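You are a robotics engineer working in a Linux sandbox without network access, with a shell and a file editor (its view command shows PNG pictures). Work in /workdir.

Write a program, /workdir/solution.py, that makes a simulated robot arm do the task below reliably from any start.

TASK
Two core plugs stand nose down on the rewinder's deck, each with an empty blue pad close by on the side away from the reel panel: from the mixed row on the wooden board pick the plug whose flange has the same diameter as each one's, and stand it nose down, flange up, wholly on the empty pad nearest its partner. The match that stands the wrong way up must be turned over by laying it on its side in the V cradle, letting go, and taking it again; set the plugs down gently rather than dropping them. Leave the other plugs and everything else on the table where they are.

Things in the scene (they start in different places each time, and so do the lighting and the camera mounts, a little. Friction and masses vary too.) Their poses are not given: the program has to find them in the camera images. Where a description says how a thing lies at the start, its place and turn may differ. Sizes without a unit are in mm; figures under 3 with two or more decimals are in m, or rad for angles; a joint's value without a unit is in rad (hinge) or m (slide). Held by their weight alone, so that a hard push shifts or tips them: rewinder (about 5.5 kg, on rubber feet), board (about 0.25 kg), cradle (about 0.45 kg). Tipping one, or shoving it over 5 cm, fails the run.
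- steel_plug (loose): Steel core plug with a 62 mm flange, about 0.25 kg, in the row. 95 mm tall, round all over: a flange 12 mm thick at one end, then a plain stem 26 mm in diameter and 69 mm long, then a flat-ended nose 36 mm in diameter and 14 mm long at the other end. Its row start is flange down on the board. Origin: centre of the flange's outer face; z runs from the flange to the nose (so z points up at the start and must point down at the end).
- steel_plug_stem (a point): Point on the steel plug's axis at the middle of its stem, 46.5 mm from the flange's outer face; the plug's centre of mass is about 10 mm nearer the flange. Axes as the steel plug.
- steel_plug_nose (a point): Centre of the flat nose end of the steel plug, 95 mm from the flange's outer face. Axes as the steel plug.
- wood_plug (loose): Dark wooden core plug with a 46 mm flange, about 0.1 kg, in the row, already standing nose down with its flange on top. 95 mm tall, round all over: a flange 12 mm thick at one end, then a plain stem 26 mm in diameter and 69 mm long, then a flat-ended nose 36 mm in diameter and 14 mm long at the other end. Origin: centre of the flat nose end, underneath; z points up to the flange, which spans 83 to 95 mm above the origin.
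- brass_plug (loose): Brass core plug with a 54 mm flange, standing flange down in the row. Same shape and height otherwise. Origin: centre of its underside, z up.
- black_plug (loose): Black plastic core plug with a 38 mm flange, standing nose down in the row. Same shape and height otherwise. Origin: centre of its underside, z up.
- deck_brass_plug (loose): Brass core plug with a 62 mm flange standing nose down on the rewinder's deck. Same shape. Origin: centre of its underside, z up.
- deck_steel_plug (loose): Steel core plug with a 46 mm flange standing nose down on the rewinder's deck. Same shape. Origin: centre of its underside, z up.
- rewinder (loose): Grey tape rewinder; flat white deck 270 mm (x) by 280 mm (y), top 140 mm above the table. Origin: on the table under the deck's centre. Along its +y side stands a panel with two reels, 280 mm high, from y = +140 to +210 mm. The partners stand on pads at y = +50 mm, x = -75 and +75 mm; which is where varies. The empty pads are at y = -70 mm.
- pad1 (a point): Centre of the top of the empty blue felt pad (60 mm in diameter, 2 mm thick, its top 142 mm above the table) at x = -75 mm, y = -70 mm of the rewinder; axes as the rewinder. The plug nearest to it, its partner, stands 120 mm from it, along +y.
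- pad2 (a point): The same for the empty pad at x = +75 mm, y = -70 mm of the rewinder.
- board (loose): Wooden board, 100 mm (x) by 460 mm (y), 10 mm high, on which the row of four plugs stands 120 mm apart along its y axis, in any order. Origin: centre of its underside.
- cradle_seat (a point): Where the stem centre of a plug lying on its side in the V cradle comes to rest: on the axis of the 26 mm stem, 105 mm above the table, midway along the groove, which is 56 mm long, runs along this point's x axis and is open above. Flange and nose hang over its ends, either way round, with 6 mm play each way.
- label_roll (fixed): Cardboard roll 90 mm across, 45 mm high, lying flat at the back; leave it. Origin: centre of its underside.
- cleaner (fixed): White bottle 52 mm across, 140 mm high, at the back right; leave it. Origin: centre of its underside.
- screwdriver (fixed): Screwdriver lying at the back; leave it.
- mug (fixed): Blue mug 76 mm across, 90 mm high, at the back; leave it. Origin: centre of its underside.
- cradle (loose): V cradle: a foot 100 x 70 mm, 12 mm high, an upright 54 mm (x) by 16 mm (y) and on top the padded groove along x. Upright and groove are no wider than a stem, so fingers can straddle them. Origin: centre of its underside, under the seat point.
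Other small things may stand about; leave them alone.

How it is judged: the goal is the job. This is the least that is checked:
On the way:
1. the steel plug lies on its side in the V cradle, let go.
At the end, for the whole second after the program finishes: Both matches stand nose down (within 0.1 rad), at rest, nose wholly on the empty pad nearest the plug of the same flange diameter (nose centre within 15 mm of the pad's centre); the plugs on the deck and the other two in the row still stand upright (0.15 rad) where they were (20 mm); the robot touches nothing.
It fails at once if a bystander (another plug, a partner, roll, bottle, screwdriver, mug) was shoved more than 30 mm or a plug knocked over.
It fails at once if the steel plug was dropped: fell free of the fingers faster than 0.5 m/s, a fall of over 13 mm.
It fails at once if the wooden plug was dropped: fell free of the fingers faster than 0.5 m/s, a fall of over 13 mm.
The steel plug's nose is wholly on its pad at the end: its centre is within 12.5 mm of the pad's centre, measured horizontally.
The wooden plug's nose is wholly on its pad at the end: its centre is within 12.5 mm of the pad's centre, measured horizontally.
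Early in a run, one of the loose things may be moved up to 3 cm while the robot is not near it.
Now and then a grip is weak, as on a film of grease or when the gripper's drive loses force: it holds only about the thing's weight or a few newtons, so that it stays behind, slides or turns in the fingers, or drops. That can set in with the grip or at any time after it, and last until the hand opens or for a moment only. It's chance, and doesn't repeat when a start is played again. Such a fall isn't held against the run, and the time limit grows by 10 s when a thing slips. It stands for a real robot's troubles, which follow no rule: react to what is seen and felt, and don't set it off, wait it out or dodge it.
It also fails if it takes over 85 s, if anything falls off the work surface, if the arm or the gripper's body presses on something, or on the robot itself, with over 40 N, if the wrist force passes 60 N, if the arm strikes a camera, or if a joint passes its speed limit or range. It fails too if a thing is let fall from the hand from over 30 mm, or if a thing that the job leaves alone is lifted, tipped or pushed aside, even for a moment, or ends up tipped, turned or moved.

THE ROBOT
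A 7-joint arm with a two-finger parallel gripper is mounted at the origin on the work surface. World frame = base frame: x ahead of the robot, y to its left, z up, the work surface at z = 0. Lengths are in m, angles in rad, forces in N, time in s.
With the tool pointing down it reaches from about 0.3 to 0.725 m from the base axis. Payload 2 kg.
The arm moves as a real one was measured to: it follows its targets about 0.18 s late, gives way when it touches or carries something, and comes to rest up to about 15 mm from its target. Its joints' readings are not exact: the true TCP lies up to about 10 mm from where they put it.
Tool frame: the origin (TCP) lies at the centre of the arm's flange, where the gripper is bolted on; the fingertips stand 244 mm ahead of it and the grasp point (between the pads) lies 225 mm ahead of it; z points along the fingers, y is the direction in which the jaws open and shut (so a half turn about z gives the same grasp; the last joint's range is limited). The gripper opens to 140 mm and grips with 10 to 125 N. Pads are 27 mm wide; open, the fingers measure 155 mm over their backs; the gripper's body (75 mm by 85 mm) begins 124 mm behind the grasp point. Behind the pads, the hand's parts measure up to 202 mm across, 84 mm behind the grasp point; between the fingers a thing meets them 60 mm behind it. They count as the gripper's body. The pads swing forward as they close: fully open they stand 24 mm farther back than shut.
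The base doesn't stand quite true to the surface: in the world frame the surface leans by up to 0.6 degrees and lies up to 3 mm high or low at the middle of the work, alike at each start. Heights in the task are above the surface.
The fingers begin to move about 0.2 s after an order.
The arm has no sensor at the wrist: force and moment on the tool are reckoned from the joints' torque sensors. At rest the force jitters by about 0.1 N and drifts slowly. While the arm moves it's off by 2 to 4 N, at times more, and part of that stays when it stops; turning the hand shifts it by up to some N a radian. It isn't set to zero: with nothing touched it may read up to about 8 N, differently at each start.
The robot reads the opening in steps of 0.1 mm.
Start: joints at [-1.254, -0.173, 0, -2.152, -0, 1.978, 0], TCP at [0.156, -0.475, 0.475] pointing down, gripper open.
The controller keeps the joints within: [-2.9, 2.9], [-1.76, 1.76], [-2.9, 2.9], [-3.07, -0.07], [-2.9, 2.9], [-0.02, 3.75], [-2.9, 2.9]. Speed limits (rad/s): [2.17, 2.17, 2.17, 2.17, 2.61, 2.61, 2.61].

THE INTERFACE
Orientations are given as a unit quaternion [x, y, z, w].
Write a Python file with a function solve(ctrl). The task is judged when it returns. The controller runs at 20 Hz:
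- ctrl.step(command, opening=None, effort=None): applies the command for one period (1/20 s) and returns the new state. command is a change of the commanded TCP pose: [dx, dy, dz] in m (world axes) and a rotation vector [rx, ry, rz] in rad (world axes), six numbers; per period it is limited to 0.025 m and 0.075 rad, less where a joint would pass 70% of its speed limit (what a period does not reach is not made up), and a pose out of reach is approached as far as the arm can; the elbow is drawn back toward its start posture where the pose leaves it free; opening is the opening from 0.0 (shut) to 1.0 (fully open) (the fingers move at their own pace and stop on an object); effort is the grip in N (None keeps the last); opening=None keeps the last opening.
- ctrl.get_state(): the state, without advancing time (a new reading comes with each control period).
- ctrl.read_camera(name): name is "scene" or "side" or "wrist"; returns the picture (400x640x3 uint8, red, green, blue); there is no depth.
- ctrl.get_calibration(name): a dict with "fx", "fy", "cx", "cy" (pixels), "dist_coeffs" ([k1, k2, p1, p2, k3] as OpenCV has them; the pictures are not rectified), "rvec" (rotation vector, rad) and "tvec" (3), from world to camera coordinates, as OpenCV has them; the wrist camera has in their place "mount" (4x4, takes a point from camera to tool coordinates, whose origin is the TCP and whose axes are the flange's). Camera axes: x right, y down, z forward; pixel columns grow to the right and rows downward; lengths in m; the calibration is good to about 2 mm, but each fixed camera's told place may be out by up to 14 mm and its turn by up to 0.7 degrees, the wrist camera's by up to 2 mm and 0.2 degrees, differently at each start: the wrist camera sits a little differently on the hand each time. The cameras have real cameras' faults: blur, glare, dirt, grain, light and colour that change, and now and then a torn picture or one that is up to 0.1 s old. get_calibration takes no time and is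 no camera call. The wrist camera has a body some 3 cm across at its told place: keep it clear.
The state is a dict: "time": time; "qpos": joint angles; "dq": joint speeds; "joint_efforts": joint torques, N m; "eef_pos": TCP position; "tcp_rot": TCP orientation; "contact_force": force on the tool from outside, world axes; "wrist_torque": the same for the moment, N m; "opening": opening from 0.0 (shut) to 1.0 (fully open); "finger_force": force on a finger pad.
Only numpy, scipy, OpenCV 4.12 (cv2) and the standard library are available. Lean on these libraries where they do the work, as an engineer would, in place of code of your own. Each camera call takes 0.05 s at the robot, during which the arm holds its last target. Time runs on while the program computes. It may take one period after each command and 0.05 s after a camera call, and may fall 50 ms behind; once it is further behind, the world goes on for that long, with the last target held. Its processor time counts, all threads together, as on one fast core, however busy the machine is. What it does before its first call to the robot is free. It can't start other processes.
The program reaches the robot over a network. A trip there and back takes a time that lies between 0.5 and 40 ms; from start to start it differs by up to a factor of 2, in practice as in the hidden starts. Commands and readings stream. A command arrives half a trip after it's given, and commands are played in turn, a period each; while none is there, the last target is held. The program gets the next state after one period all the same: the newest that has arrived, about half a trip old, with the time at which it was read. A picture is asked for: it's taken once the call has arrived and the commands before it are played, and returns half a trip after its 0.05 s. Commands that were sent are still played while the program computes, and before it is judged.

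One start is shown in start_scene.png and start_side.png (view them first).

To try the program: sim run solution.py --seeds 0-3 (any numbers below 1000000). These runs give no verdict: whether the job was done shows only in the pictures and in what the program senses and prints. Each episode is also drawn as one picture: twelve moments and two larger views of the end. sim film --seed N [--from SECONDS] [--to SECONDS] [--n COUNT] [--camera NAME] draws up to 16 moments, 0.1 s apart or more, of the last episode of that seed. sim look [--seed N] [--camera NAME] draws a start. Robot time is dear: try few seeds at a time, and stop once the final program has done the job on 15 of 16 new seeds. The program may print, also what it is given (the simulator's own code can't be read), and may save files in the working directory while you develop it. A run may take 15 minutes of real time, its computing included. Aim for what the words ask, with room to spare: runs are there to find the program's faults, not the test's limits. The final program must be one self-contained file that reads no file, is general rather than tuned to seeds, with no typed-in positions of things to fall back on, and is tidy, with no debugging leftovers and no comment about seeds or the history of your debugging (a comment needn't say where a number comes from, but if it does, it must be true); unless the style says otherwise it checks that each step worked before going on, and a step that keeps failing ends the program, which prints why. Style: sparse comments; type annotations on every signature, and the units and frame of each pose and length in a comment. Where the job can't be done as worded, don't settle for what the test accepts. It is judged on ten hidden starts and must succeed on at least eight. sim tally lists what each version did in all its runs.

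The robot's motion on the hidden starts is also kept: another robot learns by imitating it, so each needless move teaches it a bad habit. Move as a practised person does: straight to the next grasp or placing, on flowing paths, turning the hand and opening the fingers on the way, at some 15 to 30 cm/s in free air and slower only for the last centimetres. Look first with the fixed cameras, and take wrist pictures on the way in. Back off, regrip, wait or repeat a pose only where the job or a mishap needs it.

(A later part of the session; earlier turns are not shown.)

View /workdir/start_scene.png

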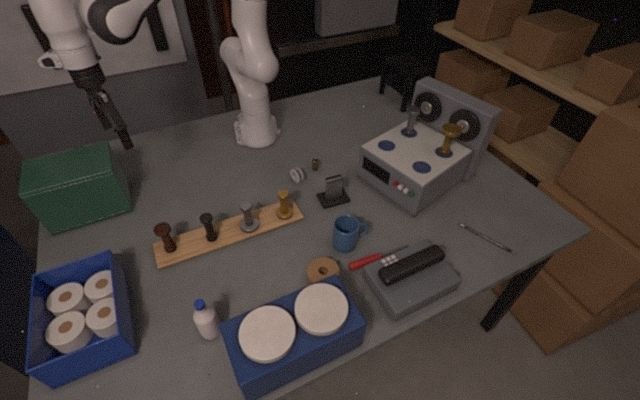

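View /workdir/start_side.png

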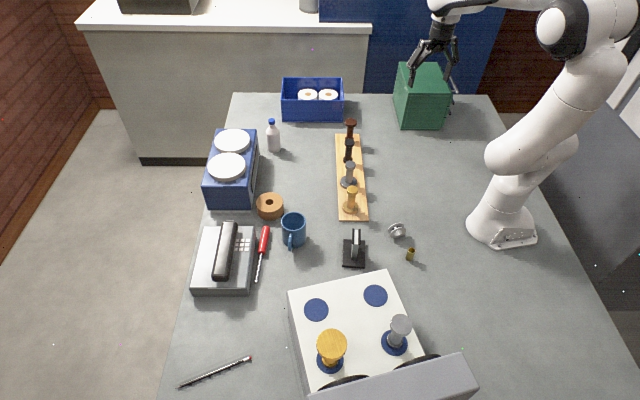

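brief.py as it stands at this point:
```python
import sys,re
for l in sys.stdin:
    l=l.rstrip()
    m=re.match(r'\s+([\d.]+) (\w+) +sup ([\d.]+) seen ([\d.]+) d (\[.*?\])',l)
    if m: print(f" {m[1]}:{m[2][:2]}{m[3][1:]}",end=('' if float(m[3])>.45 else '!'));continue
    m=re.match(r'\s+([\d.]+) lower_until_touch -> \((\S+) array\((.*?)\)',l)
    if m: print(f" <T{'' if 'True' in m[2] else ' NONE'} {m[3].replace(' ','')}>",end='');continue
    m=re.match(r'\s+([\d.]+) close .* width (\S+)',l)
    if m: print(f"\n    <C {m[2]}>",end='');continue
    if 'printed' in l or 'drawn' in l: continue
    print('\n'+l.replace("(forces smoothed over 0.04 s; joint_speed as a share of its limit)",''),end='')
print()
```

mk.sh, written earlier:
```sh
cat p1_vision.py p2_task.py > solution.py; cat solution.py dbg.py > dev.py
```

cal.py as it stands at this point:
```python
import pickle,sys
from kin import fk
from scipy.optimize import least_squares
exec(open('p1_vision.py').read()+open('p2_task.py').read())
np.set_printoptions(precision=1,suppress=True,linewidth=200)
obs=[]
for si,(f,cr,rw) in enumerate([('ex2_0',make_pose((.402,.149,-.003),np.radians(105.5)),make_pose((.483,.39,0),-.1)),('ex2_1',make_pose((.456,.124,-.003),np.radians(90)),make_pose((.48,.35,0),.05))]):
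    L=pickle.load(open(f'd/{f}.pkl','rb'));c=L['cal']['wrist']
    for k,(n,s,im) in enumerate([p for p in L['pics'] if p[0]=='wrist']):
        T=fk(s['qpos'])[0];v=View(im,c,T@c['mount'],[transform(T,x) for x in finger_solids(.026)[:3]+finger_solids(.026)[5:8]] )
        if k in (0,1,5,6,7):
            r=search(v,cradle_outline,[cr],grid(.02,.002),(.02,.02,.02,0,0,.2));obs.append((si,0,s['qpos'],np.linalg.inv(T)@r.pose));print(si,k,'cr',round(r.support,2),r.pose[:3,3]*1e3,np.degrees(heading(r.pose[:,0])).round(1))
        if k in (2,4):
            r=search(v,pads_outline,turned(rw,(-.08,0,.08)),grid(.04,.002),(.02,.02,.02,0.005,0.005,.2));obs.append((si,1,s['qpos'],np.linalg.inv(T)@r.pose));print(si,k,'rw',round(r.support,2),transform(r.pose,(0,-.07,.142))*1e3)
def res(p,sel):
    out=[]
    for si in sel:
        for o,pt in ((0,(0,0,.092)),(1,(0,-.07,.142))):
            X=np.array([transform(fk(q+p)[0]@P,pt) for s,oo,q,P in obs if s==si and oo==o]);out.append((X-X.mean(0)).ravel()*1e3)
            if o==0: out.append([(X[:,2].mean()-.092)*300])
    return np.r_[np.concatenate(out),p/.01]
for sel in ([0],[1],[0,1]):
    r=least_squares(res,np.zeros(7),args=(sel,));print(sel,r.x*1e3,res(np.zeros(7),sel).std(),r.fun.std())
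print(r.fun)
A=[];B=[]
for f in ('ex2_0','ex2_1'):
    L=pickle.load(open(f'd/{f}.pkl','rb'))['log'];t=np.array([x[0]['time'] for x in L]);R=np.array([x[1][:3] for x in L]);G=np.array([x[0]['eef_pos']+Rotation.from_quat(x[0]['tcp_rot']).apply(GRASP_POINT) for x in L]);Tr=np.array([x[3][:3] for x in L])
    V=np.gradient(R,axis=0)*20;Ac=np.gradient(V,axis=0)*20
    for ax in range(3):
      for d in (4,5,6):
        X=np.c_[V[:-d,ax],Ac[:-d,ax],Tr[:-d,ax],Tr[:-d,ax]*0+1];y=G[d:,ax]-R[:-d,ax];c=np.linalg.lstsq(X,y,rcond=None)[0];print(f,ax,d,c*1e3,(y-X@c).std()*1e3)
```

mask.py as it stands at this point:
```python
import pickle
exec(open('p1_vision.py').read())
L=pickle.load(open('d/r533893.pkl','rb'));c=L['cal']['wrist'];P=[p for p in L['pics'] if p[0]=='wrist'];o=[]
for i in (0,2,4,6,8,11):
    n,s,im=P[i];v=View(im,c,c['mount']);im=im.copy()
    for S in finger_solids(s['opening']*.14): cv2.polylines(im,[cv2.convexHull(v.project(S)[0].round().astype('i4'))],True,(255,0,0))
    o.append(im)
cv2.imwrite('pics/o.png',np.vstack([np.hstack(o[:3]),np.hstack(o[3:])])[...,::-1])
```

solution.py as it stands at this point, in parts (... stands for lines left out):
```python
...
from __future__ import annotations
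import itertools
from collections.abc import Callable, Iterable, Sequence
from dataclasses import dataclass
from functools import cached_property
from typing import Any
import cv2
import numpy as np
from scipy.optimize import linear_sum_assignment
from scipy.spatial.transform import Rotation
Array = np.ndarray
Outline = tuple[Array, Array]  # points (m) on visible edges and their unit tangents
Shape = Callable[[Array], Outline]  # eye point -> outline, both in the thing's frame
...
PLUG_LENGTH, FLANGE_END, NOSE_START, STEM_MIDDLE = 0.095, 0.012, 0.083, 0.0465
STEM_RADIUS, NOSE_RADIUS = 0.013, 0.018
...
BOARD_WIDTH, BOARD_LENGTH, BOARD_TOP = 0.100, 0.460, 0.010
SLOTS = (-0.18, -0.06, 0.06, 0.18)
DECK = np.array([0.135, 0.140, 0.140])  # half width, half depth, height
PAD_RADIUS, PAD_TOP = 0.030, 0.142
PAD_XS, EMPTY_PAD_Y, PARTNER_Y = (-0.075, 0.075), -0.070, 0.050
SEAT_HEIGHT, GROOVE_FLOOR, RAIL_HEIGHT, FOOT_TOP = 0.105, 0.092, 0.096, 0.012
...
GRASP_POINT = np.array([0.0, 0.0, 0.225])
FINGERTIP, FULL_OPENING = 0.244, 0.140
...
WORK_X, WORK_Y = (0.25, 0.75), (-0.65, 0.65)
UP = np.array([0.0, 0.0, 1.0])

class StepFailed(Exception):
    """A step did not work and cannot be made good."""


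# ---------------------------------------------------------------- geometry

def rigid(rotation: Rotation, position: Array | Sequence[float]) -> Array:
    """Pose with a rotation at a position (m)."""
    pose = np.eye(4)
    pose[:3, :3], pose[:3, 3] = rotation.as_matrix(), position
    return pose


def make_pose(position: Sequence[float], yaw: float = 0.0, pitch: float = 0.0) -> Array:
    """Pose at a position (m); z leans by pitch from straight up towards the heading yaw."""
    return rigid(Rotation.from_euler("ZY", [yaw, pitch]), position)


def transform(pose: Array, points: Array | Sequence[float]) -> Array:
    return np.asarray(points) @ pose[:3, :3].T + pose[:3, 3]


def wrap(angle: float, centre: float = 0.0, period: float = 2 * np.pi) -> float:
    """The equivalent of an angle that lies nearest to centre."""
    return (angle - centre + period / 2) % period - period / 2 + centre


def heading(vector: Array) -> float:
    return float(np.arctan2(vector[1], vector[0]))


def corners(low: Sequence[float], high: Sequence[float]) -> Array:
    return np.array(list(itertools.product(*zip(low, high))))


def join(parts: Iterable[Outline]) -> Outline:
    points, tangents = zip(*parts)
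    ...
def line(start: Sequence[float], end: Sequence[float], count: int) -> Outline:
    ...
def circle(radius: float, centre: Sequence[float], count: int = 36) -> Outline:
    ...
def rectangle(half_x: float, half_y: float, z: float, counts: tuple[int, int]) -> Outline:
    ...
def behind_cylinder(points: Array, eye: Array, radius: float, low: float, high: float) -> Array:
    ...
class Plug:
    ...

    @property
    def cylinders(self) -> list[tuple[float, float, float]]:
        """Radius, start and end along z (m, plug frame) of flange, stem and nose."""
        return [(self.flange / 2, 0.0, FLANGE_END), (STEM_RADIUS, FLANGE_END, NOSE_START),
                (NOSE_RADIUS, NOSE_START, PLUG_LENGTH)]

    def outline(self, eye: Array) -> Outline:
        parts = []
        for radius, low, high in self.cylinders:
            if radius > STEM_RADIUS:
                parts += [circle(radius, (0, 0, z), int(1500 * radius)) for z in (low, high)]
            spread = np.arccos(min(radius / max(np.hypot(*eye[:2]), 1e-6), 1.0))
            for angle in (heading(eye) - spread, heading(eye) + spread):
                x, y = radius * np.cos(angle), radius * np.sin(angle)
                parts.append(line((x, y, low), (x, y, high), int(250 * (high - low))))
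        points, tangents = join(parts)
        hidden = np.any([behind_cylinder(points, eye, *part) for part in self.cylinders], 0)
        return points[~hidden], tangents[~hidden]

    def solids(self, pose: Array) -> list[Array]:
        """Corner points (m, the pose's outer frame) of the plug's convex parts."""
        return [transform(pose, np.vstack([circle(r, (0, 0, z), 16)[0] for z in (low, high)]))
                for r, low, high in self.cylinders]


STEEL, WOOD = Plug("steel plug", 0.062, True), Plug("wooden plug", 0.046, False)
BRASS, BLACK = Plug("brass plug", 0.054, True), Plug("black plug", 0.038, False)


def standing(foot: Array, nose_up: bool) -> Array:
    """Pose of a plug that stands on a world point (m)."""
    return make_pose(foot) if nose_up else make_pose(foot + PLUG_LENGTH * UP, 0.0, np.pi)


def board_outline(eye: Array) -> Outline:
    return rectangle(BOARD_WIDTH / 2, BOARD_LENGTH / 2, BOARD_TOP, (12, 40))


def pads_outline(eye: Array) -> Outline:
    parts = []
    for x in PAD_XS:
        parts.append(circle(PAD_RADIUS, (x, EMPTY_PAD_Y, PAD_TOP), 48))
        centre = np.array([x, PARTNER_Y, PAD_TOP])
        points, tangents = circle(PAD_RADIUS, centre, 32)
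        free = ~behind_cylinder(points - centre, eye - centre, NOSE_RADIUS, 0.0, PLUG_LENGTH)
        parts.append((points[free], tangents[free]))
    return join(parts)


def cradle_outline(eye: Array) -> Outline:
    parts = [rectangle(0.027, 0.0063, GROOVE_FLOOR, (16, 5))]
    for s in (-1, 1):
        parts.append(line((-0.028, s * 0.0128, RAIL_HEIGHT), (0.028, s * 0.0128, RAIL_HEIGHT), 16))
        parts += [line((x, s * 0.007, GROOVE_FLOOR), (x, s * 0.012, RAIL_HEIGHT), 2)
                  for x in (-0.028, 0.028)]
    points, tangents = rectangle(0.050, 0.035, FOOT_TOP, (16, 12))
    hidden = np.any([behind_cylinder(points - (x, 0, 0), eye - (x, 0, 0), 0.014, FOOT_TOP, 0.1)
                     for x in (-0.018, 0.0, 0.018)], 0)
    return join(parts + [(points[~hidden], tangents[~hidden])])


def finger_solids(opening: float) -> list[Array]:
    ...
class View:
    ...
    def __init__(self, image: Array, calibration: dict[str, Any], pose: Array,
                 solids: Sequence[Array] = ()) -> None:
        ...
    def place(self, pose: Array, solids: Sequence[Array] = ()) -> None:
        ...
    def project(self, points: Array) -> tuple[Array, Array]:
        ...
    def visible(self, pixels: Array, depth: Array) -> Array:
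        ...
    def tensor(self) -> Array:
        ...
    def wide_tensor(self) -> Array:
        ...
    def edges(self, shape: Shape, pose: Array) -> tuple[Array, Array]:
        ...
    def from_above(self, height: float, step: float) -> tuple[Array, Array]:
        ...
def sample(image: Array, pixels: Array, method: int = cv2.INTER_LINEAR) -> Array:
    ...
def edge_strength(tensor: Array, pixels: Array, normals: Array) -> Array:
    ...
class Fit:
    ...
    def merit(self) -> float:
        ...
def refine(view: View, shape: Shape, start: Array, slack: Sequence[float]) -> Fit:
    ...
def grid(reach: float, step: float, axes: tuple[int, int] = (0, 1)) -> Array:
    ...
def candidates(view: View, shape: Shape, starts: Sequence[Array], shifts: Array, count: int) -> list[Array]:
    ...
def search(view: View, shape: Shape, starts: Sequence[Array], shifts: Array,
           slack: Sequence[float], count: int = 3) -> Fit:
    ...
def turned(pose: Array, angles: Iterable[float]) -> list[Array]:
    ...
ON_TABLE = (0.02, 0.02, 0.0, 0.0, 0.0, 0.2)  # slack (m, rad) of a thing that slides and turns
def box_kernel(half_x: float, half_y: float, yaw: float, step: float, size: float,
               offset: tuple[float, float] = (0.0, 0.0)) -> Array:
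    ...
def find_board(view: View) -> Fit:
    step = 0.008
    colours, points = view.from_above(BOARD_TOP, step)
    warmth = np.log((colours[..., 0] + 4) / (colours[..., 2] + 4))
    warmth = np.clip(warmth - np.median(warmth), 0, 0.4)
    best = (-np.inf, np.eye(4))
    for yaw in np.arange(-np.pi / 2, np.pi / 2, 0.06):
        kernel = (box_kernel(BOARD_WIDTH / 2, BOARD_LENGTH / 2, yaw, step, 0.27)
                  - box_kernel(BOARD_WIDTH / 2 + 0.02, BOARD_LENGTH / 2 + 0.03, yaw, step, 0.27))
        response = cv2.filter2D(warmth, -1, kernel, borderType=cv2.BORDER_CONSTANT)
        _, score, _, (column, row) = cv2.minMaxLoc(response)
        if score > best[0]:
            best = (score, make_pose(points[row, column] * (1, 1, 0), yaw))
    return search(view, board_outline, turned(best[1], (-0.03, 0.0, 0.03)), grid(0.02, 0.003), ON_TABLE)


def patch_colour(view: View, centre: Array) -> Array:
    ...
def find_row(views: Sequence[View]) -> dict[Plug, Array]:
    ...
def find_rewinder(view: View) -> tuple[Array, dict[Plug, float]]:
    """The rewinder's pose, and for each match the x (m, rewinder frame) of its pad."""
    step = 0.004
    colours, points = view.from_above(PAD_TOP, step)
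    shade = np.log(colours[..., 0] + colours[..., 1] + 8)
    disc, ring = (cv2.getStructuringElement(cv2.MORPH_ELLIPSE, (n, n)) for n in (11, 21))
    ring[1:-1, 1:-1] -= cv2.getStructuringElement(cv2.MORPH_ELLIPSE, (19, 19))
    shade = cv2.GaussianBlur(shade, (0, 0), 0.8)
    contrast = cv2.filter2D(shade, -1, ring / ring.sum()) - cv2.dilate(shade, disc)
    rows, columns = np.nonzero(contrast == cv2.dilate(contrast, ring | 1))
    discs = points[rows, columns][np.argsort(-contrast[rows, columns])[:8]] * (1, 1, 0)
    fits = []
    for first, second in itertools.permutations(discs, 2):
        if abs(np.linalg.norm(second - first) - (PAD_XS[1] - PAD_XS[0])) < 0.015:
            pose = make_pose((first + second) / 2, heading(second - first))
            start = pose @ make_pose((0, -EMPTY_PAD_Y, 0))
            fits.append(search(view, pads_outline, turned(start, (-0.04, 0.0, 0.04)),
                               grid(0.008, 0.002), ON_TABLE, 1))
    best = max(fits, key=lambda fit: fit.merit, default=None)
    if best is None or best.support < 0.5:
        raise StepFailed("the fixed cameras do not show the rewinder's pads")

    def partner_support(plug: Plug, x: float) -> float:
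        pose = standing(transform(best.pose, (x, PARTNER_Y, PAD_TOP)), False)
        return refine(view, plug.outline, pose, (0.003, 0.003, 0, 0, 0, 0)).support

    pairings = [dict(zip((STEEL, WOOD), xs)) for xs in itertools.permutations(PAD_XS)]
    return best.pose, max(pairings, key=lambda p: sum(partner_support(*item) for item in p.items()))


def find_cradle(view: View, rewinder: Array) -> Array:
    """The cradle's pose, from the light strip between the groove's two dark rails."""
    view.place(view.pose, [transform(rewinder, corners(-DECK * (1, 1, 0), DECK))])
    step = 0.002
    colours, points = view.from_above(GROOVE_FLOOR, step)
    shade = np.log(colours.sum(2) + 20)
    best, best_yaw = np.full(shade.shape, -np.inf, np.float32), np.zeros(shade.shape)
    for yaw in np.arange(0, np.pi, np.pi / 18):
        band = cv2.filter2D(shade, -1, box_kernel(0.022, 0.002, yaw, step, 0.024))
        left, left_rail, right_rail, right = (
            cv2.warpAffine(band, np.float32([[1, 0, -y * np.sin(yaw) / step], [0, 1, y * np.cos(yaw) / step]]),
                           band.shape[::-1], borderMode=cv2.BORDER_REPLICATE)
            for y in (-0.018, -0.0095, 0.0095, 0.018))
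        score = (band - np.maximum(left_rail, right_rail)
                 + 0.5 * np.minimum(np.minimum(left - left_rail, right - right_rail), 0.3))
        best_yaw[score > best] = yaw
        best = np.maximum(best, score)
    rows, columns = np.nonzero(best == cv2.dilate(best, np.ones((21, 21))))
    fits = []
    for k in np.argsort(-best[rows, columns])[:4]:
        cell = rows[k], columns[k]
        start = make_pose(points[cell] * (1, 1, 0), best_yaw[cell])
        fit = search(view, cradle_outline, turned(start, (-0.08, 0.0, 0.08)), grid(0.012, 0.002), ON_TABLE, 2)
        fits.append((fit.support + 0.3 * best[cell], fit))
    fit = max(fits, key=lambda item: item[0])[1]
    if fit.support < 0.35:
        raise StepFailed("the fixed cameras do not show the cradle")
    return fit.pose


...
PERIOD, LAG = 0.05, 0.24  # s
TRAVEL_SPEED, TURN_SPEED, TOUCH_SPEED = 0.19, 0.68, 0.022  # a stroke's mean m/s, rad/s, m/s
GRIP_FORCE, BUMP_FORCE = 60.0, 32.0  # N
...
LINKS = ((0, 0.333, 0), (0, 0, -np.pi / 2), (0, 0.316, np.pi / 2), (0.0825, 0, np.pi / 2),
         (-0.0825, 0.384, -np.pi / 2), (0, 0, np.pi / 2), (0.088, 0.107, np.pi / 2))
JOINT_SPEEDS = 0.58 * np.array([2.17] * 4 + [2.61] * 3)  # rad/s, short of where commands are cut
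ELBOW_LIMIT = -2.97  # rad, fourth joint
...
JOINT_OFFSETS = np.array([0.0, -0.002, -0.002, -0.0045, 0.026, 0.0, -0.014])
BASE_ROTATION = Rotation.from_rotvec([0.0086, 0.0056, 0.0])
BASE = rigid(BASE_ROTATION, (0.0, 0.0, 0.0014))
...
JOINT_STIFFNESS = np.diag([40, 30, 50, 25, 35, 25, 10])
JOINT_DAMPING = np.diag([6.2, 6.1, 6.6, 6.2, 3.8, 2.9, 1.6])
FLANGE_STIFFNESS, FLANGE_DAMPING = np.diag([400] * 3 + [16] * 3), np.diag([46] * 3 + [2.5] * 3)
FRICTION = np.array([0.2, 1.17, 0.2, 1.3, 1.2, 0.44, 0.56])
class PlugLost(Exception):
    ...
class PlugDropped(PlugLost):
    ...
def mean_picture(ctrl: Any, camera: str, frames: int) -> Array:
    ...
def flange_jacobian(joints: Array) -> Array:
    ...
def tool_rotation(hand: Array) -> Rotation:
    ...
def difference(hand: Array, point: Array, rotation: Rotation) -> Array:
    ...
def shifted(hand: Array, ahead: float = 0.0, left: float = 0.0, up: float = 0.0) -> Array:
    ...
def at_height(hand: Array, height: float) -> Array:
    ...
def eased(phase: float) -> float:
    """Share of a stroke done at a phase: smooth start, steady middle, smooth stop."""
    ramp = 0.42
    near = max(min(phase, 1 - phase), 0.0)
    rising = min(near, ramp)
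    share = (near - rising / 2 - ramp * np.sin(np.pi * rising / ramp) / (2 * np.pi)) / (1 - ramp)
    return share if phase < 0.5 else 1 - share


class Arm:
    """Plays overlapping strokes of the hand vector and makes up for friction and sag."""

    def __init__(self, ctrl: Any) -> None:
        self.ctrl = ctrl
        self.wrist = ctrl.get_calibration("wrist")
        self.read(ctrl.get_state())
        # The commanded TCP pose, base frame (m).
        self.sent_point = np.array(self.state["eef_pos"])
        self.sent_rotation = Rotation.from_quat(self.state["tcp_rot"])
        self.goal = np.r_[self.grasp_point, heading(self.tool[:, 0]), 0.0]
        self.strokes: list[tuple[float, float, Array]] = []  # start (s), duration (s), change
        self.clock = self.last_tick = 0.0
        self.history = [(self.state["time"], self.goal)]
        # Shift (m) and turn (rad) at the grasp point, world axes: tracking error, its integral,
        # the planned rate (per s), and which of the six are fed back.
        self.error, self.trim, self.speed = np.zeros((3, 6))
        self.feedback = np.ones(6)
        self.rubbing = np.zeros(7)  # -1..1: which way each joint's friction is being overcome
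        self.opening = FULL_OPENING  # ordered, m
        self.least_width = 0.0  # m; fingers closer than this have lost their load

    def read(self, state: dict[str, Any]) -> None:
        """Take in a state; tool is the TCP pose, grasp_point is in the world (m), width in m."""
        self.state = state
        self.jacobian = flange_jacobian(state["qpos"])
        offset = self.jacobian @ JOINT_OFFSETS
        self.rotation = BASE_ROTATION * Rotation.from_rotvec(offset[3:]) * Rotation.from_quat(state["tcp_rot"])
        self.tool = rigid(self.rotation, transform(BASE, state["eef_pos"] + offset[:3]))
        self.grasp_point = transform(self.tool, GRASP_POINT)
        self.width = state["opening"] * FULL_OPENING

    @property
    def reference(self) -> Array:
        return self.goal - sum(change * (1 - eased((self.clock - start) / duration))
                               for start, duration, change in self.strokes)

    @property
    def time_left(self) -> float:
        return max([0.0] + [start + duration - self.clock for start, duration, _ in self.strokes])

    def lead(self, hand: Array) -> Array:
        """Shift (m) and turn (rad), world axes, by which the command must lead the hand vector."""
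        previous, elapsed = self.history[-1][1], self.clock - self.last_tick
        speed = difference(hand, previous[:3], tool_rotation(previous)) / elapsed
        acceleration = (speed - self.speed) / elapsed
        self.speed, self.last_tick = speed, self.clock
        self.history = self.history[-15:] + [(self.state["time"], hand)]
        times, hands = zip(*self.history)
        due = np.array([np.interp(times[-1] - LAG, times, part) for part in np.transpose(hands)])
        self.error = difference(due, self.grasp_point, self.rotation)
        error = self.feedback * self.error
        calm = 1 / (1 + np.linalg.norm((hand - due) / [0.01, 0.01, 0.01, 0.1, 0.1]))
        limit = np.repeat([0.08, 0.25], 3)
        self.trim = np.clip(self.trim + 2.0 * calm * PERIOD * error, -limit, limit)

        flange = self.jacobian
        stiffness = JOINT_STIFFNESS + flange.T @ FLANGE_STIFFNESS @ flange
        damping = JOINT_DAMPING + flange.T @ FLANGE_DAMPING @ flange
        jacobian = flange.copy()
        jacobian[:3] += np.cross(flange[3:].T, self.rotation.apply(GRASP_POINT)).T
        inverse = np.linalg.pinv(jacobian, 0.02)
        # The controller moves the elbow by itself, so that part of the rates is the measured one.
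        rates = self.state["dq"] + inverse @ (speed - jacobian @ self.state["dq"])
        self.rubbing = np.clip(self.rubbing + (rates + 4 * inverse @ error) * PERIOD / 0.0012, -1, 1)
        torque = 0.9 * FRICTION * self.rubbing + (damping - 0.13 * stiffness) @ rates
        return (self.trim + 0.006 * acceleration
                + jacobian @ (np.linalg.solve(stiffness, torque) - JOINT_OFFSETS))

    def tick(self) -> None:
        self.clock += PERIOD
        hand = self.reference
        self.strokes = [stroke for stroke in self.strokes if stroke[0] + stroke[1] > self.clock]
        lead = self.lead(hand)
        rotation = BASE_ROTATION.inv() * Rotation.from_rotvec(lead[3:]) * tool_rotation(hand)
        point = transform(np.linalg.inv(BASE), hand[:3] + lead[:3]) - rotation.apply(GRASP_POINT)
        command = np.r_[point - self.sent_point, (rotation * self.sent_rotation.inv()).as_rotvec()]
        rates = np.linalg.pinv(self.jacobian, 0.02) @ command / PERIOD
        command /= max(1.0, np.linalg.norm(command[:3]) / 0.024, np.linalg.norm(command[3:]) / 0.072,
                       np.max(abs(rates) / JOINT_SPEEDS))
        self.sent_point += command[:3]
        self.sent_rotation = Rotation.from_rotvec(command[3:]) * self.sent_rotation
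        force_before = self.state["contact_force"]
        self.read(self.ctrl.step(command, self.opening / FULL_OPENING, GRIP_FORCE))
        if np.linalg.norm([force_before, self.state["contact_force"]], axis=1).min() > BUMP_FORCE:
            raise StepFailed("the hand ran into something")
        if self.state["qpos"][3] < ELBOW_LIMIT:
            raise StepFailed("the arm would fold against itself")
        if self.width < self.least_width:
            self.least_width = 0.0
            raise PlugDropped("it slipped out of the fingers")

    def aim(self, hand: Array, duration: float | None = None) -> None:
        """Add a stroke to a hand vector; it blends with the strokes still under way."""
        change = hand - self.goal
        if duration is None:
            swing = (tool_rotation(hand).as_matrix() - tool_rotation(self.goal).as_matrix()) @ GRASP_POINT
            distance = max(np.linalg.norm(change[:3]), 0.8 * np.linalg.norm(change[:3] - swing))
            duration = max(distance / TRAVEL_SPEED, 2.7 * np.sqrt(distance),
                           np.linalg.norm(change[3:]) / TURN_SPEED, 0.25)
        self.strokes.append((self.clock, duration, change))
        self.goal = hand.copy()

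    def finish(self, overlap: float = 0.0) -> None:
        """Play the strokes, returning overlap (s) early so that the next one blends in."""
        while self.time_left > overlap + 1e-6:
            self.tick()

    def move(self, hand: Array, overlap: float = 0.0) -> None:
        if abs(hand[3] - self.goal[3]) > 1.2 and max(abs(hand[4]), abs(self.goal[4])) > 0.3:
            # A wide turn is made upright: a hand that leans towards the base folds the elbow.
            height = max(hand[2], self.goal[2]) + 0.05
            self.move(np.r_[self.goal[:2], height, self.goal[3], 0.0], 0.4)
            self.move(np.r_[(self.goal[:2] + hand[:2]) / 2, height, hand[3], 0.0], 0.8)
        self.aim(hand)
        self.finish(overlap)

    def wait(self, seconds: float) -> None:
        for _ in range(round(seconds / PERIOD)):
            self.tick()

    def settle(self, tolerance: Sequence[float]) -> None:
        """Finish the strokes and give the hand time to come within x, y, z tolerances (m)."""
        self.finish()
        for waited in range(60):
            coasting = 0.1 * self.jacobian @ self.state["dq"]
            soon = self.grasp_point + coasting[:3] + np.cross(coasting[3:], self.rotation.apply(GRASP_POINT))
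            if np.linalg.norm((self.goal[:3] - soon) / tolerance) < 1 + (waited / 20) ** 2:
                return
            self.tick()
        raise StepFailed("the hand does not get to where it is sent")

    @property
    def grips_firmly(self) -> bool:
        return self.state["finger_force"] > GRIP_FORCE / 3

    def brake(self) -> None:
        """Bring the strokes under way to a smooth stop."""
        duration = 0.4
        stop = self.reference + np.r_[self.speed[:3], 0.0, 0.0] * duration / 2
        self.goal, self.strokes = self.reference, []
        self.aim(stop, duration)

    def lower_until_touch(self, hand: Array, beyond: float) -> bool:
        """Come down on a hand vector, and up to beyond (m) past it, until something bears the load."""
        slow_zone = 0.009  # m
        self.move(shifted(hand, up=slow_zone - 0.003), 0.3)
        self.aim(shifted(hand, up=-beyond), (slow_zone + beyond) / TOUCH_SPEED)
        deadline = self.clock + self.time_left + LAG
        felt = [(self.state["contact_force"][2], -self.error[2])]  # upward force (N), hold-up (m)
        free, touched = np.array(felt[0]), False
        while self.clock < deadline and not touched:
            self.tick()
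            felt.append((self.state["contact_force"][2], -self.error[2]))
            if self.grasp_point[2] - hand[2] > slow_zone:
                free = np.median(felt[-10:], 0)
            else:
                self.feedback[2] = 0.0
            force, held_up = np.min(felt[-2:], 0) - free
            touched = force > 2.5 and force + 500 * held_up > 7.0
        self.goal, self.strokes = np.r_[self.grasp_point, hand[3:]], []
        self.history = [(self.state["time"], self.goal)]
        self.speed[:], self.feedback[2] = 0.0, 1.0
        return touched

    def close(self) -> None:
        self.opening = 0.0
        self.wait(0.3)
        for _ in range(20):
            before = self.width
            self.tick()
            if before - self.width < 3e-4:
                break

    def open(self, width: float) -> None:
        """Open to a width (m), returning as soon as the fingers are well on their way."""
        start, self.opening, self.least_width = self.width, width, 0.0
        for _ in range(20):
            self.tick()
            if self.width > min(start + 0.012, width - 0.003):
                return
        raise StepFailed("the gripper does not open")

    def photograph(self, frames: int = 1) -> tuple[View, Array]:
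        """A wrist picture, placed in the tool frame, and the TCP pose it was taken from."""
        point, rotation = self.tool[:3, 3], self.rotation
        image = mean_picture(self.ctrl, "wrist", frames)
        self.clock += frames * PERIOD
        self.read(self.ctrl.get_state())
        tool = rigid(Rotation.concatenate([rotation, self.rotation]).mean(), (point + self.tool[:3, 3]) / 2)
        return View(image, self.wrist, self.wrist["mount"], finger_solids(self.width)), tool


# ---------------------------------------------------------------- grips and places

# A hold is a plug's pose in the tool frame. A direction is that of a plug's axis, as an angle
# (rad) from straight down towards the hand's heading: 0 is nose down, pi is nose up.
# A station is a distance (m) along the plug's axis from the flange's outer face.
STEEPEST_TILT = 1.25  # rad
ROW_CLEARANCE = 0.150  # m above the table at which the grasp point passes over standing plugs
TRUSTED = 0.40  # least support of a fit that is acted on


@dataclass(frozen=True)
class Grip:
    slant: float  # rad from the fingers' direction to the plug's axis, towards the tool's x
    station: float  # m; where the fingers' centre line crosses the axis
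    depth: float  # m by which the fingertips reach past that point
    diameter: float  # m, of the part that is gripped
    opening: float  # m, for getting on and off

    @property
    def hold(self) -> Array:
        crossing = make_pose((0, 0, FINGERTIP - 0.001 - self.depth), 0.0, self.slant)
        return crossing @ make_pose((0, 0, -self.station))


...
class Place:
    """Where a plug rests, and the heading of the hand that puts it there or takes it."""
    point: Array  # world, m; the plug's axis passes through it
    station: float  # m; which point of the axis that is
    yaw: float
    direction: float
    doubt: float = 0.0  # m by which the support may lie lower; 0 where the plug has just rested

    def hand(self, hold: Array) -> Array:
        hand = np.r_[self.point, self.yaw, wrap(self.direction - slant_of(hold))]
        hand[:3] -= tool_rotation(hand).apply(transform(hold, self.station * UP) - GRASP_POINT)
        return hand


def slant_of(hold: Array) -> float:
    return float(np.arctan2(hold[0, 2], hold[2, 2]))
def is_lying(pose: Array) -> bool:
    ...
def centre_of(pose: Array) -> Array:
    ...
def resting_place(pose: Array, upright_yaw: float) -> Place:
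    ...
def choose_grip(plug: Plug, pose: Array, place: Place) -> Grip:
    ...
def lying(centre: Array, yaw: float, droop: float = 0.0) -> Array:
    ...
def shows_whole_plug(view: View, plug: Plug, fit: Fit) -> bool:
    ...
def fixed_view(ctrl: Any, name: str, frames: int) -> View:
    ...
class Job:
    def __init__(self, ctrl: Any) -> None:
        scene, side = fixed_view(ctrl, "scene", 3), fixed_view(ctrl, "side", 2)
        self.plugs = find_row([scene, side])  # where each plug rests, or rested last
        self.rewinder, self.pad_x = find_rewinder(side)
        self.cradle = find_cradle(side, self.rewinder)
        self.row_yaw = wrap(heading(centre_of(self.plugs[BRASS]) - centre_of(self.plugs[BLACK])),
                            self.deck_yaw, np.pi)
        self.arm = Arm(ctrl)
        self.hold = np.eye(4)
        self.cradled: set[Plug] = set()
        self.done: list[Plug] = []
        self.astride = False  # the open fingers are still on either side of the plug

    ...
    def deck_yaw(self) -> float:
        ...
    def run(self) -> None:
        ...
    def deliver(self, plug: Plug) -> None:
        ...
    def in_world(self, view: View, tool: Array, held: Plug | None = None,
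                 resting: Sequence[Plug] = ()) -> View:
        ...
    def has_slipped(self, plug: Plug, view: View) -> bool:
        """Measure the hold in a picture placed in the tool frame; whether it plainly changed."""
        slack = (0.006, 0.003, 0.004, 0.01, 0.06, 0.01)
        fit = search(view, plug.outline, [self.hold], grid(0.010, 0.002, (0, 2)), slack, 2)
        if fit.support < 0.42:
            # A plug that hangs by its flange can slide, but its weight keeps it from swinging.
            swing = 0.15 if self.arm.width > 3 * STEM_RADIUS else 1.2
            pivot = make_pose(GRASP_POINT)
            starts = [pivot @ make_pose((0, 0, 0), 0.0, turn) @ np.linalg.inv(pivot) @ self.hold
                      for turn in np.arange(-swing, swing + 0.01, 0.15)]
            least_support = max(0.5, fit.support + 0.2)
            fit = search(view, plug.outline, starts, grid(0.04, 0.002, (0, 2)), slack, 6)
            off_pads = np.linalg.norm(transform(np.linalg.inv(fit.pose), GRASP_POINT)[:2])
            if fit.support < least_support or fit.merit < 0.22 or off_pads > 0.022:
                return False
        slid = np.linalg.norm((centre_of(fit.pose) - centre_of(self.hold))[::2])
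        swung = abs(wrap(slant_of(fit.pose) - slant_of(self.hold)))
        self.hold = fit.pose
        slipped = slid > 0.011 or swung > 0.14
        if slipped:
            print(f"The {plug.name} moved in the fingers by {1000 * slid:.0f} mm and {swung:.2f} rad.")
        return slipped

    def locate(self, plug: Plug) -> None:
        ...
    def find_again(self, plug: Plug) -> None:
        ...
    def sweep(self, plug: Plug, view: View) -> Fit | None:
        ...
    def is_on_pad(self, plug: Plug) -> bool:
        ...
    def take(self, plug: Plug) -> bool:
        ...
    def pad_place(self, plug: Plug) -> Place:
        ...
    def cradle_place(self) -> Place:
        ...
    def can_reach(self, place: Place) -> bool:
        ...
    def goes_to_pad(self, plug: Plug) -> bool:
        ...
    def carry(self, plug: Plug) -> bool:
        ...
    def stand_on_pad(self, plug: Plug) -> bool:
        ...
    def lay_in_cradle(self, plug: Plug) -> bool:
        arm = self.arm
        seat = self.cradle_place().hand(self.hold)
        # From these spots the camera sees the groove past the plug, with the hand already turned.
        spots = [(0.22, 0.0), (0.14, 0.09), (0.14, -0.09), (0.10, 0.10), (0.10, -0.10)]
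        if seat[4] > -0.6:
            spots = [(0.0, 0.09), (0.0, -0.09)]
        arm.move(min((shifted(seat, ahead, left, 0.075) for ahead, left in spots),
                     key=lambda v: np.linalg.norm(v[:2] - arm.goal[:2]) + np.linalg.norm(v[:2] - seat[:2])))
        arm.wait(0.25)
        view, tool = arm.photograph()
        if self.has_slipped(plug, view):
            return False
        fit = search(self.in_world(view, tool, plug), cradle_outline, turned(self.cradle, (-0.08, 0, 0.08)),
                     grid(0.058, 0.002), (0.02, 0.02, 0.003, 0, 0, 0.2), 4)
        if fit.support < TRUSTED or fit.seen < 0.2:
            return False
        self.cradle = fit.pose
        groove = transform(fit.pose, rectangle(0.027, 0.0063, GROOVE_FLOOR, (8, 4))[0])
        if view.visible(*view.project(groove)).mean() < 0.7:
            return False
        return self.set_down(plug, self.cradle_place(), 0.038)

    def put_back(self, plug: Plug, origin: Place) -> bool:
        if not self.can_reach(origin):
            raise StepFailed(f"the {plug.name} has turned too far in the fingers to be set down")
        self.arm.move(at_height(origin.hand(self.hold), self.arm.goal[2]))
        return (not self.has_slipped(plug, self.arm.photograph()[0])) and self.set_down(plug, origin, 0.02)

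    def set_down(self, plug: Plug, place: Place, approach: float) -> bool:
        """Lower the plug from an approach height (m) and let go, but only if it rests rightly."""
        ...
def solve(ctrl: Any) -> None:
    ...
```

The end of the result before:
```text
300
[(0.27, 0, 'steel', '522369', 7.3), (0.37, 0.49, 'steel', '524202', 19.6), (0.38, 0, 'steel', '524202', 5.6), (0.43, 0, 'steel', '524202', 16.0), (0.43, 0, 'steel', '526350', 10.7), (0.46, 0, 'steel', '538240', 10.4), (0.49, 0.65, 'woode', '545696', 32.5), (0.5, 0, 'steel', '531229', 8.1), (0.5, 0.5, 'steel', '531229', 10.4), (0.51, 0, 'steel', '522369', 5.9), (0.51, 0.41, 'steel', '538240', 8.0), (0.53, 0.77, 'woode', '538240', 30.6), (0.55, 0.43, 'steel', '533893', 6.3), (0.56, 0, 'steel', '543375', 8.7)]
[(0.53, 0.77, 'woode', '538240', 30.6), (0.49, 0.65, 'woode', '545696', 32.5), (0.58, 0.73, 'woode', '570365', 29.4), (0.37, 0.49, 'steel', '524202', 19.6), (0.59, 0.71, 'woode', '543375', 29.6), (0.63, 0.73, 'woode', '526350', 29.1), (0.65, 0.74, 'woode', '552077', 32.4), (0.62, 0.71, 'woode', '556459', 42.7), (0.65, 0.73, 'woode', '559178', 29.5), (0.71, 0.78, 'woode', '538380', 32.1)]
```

```bash
cd /workdir && python3 - <<'E'
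s=open('p2_task.py').read()
def rep(a,b):
    global s
    assert s.count(a)==1,a
    s=s.replace(a,b)
rep('''        if fit.support < 0.42:
''','''        if 0.35 < fit.support < 0.42:
            return False  # too faint to measure by, too good to look further
        if fit.support <= 0.35:
''')
open('p2_task.py','w').write(s)
E
sh mk.sh; (cat dev.py; sed "s/=CASE/=(1,2.8,26.5,.25)/" drop.py) > dv5.py
sim run dv5.py --seeds 29 > logd5.txt; cat logd5.txt | python3 brief.py; sim run dev.py --seeds 34-37 > log1.txt; python3 brief.py < log1.txt
```

```text

seed 29: ran (40.86 s, 2.23 s of it while the program computed)
  peaks : {'wrist_N': 7.2, 'joint_speed': 0.67} 3.1:st.53
    <C 23.4> 5.5:st.39!
    Looking for the steel plug: it slipped out of the fingers. 10.3:st.00! 13.4:st.40! 13.4:st.47
    <C 22.5> 16.2:st.44! 17.9:st.61 17.9:cr.66 <T [0.3,0.,1.4]> 19.8:st.34! 19.8:st.47 20.9:st.31!
    <C 22.6> 22.5:st.53 25.1:st.66 25.1:pa.85 <T [1.3,1.,-4.9]> 26.9:st.58 27.9:pa.88 28.0:st.62 30.7:wo.65
    <C 43.7> 33.0:wo.59 36.3:wo.68 36.3:pa.93 <T [1.4,1.,-7.6]> 38.1:wo.51 39.1:pa.86 39.2:wo.58
    tag 524202
1 run

seed 34: ran (30.85 s, 1.02 s of it while the program computed)
  peaks : {'wrist_N': 8.15, 'joint_speed': 0.7} 3.2:st.74
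    <C 23.3> 5.6:st.71 8.4:st.69 8.4:cr.79 <T [0.,0.5,-0.2]> 10.6:st.71 12.7:st.73
    <C 22.7> 15.1:st.79 17.7:st.76 17.7:pa.95 <T [0.6,2.9,-3.9]> 19.5:st.75 20.6:pa.94 20.6:st.77 22.3:wo.71
    <C 43.8> 24.5:wo.77 26.4:wo.75 26.4:pa.97 <T [0.,1.2,-1.8]> 28.1:wo.66 29.1:pa.91 29.2:wo.72
    tag 548543
seed 35: ran (33.16 s, 0.57 s of it while the program computed)
  peaks : {'wrist_N': 7.27, 'joint_speed': 0.64} 3.4:st.67
    <C 23.3> 5.8:st.54 8.4:st.60 8.4:cr.73 <T [0.4,0.8,-0.5]> 10.7:st.55 12.8:st.67
    <C 23.1> 14.8:st.70 17.3:st.71 17.3:pa.93 <T [2.4,3.6,-3.4]> 19.0:st.69 20.1:pa.94 20.1:st.69 23.1:wo.76
    <C 43.9> 25.4:wo.76 28.8:wo.69 28.8:pa.96 <T [0.2,0.8,-2.]> 30.4:wo.61 31.4:pa.86 31.5:wo.67
    tag 545440
seed 36: ran (32.52 s, 0.72 s of it while the program computed)
  peaks : {'wrist_N': 8.21, 'joint_speed': 0.67} 3.4:st.75
    <C 23.2> 6.0:st.65 8.7:st.69 8.7:cr.82 <T [-0.9,-0.2,-0.]> 11.1:st.60 13.1:st.65
    <C 22.9> 15.3:st.78 17.9:st.80 17.9:pa.92 <T [1.6,2.3,-2.9]> 19.8:st.79 20.8:pa.95 20.9:st.74 23.1:wo.69
    <C 43.8> 25.3:wo.71 28.0:wo.72 28.0:pa.96 <T [1.5,1.2,-5.]> 29.8:wo.68 30.8:pa.91 30.8:wo.69
    tag 525938
seed 37: ran (34.87 s, 0.61 s of it while the program computed)
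  peaks : {'wrist_N': 8.04, 'joint_speed': 0.6} 3.6:st.71
    <C 23.3> 6.3:st.68 9.0:st.74 9.0:cr.81 <T [-0.5,-0.5,-1.2]> 11.4:st.69 13.5:st.75
    <C 23.1> 15.6:st.82 18.2:st.77 18.2:pa.91 <T [1.5,2.3,-5.2]> 20.0:st.73 21.0:pa.93 21.1:st.70 24.4:wo.72
    <C 43.8> 26.6:wo.73 30.4:wo.73 30.4:pa.92 <T [1.,1.4,-4.]> 32.1:wo.68 33.1:pa.89 33.2:wo.77
    tag 562347
4 run
```

```bash
cd /workdir && python3 - <<'E'
def rep(a,b):
    global s
    assert s.count(a)==1,a
    s=s.replace(a,b)
s=open('p1_vision.py').read()
rep('''Sequence[float]) -> Array:
    return np.asarray(points) @''','''Sequence[float]) -> Array:
    """Points (m) taken from a pose's own frame to its outer frame."""
    return np.asarray(points) @''')
rep('''def corners(low''','''# The builders below take and give lengths in m, all in the frame of the thing described.

def corners(low''')
rep('''    def outline(self, eye: Array) -> Outline:
''','''    def outline(self, eye: Array) -> Outline:
        """Edges seen from an eye point (m, plug frame)."""
''')
rep('''def board_outline(eye: Array) -> Outline:
''','''def board_outline(eye: Array) -> Outline:
    """Edges of the board's top (m, board frame)."""
''')
rep('''def pads_outline(eye: Array) -> Outline:
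''','''def pads_outline(eye: Array) -> Outline:
    """Rims of the four pads seen from an eye point (m, rewinder frame)."""
''')
rep('''def cradle_outline(eye: Array) -> Outline:
''','''def cradle_outline(eye: Array) -> Outline:
    """Edges of groove and foot seen from an eye point (m, cradle frame)."""
''')
rep('''    pose: Array
    support''','''    pose: Array  # m, in the frame the view is placed in
    support''')
rep('''    step = 0.008
''','''    """The board's pose, from its warm colour and its edges."""
    step = 0.008  # m
''')
rep("    step = 0.004\n","    step = 0.004  # m\n");rep("    step = 0.002\n","    step = 0.002  # m\n")
open('p1_vision.py','w').write(s)
s=open('p2_task.py').read()
rep('''    def hold(self) -> Array:
''','''    def hold(self) -> Array:
        """The plug's pose in the tool frame (m)."""
''')
rep('''    def hand(self, hold: Array) -> Array:
''','''    def hand(self, hold: Array) -> Array:
        """The hand vector at which a plug with this hold rests here."""
''')
rep("# where each plug rests, or rested last","# world pose in which each rests, or rested last")
rep("self.pad_x = find_rewinder(side)","self.pad_x = find_rewinder(side)  # world pose; m in its frame")
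rep("self.cradle = find_cradle(side, self.rewinder)","self.cradle = find_cradle(side, self.rewinder)  # world pose")
rep("        self.hold = np.eye(4)\n","        self.hold = np.eye(4)  # the gripped plug's pose, tool frame\n")
rep("        self.goal = np.r_[self.grasp_point, heading(self.tool[:, 0]), 0.0]\n","        self.goal = np.r_[self.grasp_point, heading(self.tool[:, 0]), 0.0]  # hand vector\n")
rep('''    def move(self, hand: Array, overlap: float = 0.0) -> None:
''','''    def move(self, hand: Array, overlap: float = 0.0) -> None:
        """Go to a hand vector, returning overlap (s) before it is reached."""
''')
rep('''    def put_back(self, plug: Plug, origin: Place) -> bool:
''','''    def put_back(self, plug: Plug, origin: Place) -> bool:
        """Return a plug whose hold suits neither pad nor cradle to where it was taken."""
''')
rep("        # From these spots the camera sees the groove past the plug, with the hand already turned.","        # From these spots (m ahead and left of the seat) the camera sees the groove past the plug.")
open('p2_task.py','w').write(s)
E
sh mk.sh; python3 -c "import ast;ast.parse(open('solution.py').read())"; md5sum solution.py; sim run solution.py --seeds 100-107
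```

```text
02e44fa7e5ab9d4317e03e0f43c732f8  solution.py
seed 100: ran (34.7 s, 0.94 s of it while the program computed)
  peaks (forces smoothed over 0.04 s; joint_speed as a share of its limit): {'wrist_N': 9.8, 'joint_speed': 0.66}
seed 101: ran (34.58 s, 0.77 s of it while the program computed)
  peaks (forces smoothed over 0.04 s; joint_speed as a share of its limit): {'wrist_N': 9.71, 'joint_speed': 0.6}
seed 102: ran (35.33 s, 0.53 s of it while the program computed)
  peaks (forces smoothed over 0.04 s; joint_speed as a share of its limit): {'wrist_N': 9.77, 'joint_speed': 0.67}
seed 103: ran (30.26 s, 0.78 s of it while the program computed)
  peaks (forces smoothed over 0.04 s; joint_speed as a share of its limit): {'wrist_N': 7.52, 'joint_speed': 0.59}
seed 104: ran (1.9 s, 0.21 s of it while the program computed)
  peaks (forces smoothed over 0.04 s; joint_speed as a share of its limit): {'wrist_N': 0.07, 'joint_speed': 0.0}
  printed:
    Stopped: the fixed cameras do not show the rewinder's pads.
seed 105: ran (32.64 s, 0.63 s of it while the program computed)
  peaks (forces smoothed over 0.04 s; joint_speed as a share of its limit): {'wrist_N': 7.3, 'joint_speed': 0.7}
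seed 106: ran (37.76 s, 0.62 s of it while the program computed)
  peaks (forces smoothed over 0.04 s; joint_speed as a share of its limit): {'wrist_N': 8.15, 'joint_speed': 0.61}
  printed:
    The steel plug did not come to rest rightly; lifting it again.
seed 107: ran (33.14 s, 0.58 s of it while the program computed)
  peaks (forces smoothed over 0.04 s; joint_speed as a share of its limit): {'wrist_N': 7.77, 'joint_speed': 0.62}
seed 100 drawn, picture: /workdir/pics/film_77_100.png
seed 101 drawn, picture: /workdir/pics/film_77_101.png
seed 102 drawn, picture: /workdir/pics/film_77_102.png
seed 103 drawn, picture: /workdir/pics/film_77_103.png
seed 105 drawn, picture: /workdir/pics/film_77_105.png
seed 106 drawn, picture: /workdir/pics/film_77_106.png
seed 107 drawn, picture: /workdir/pics/film_77_107.png
8 run
```

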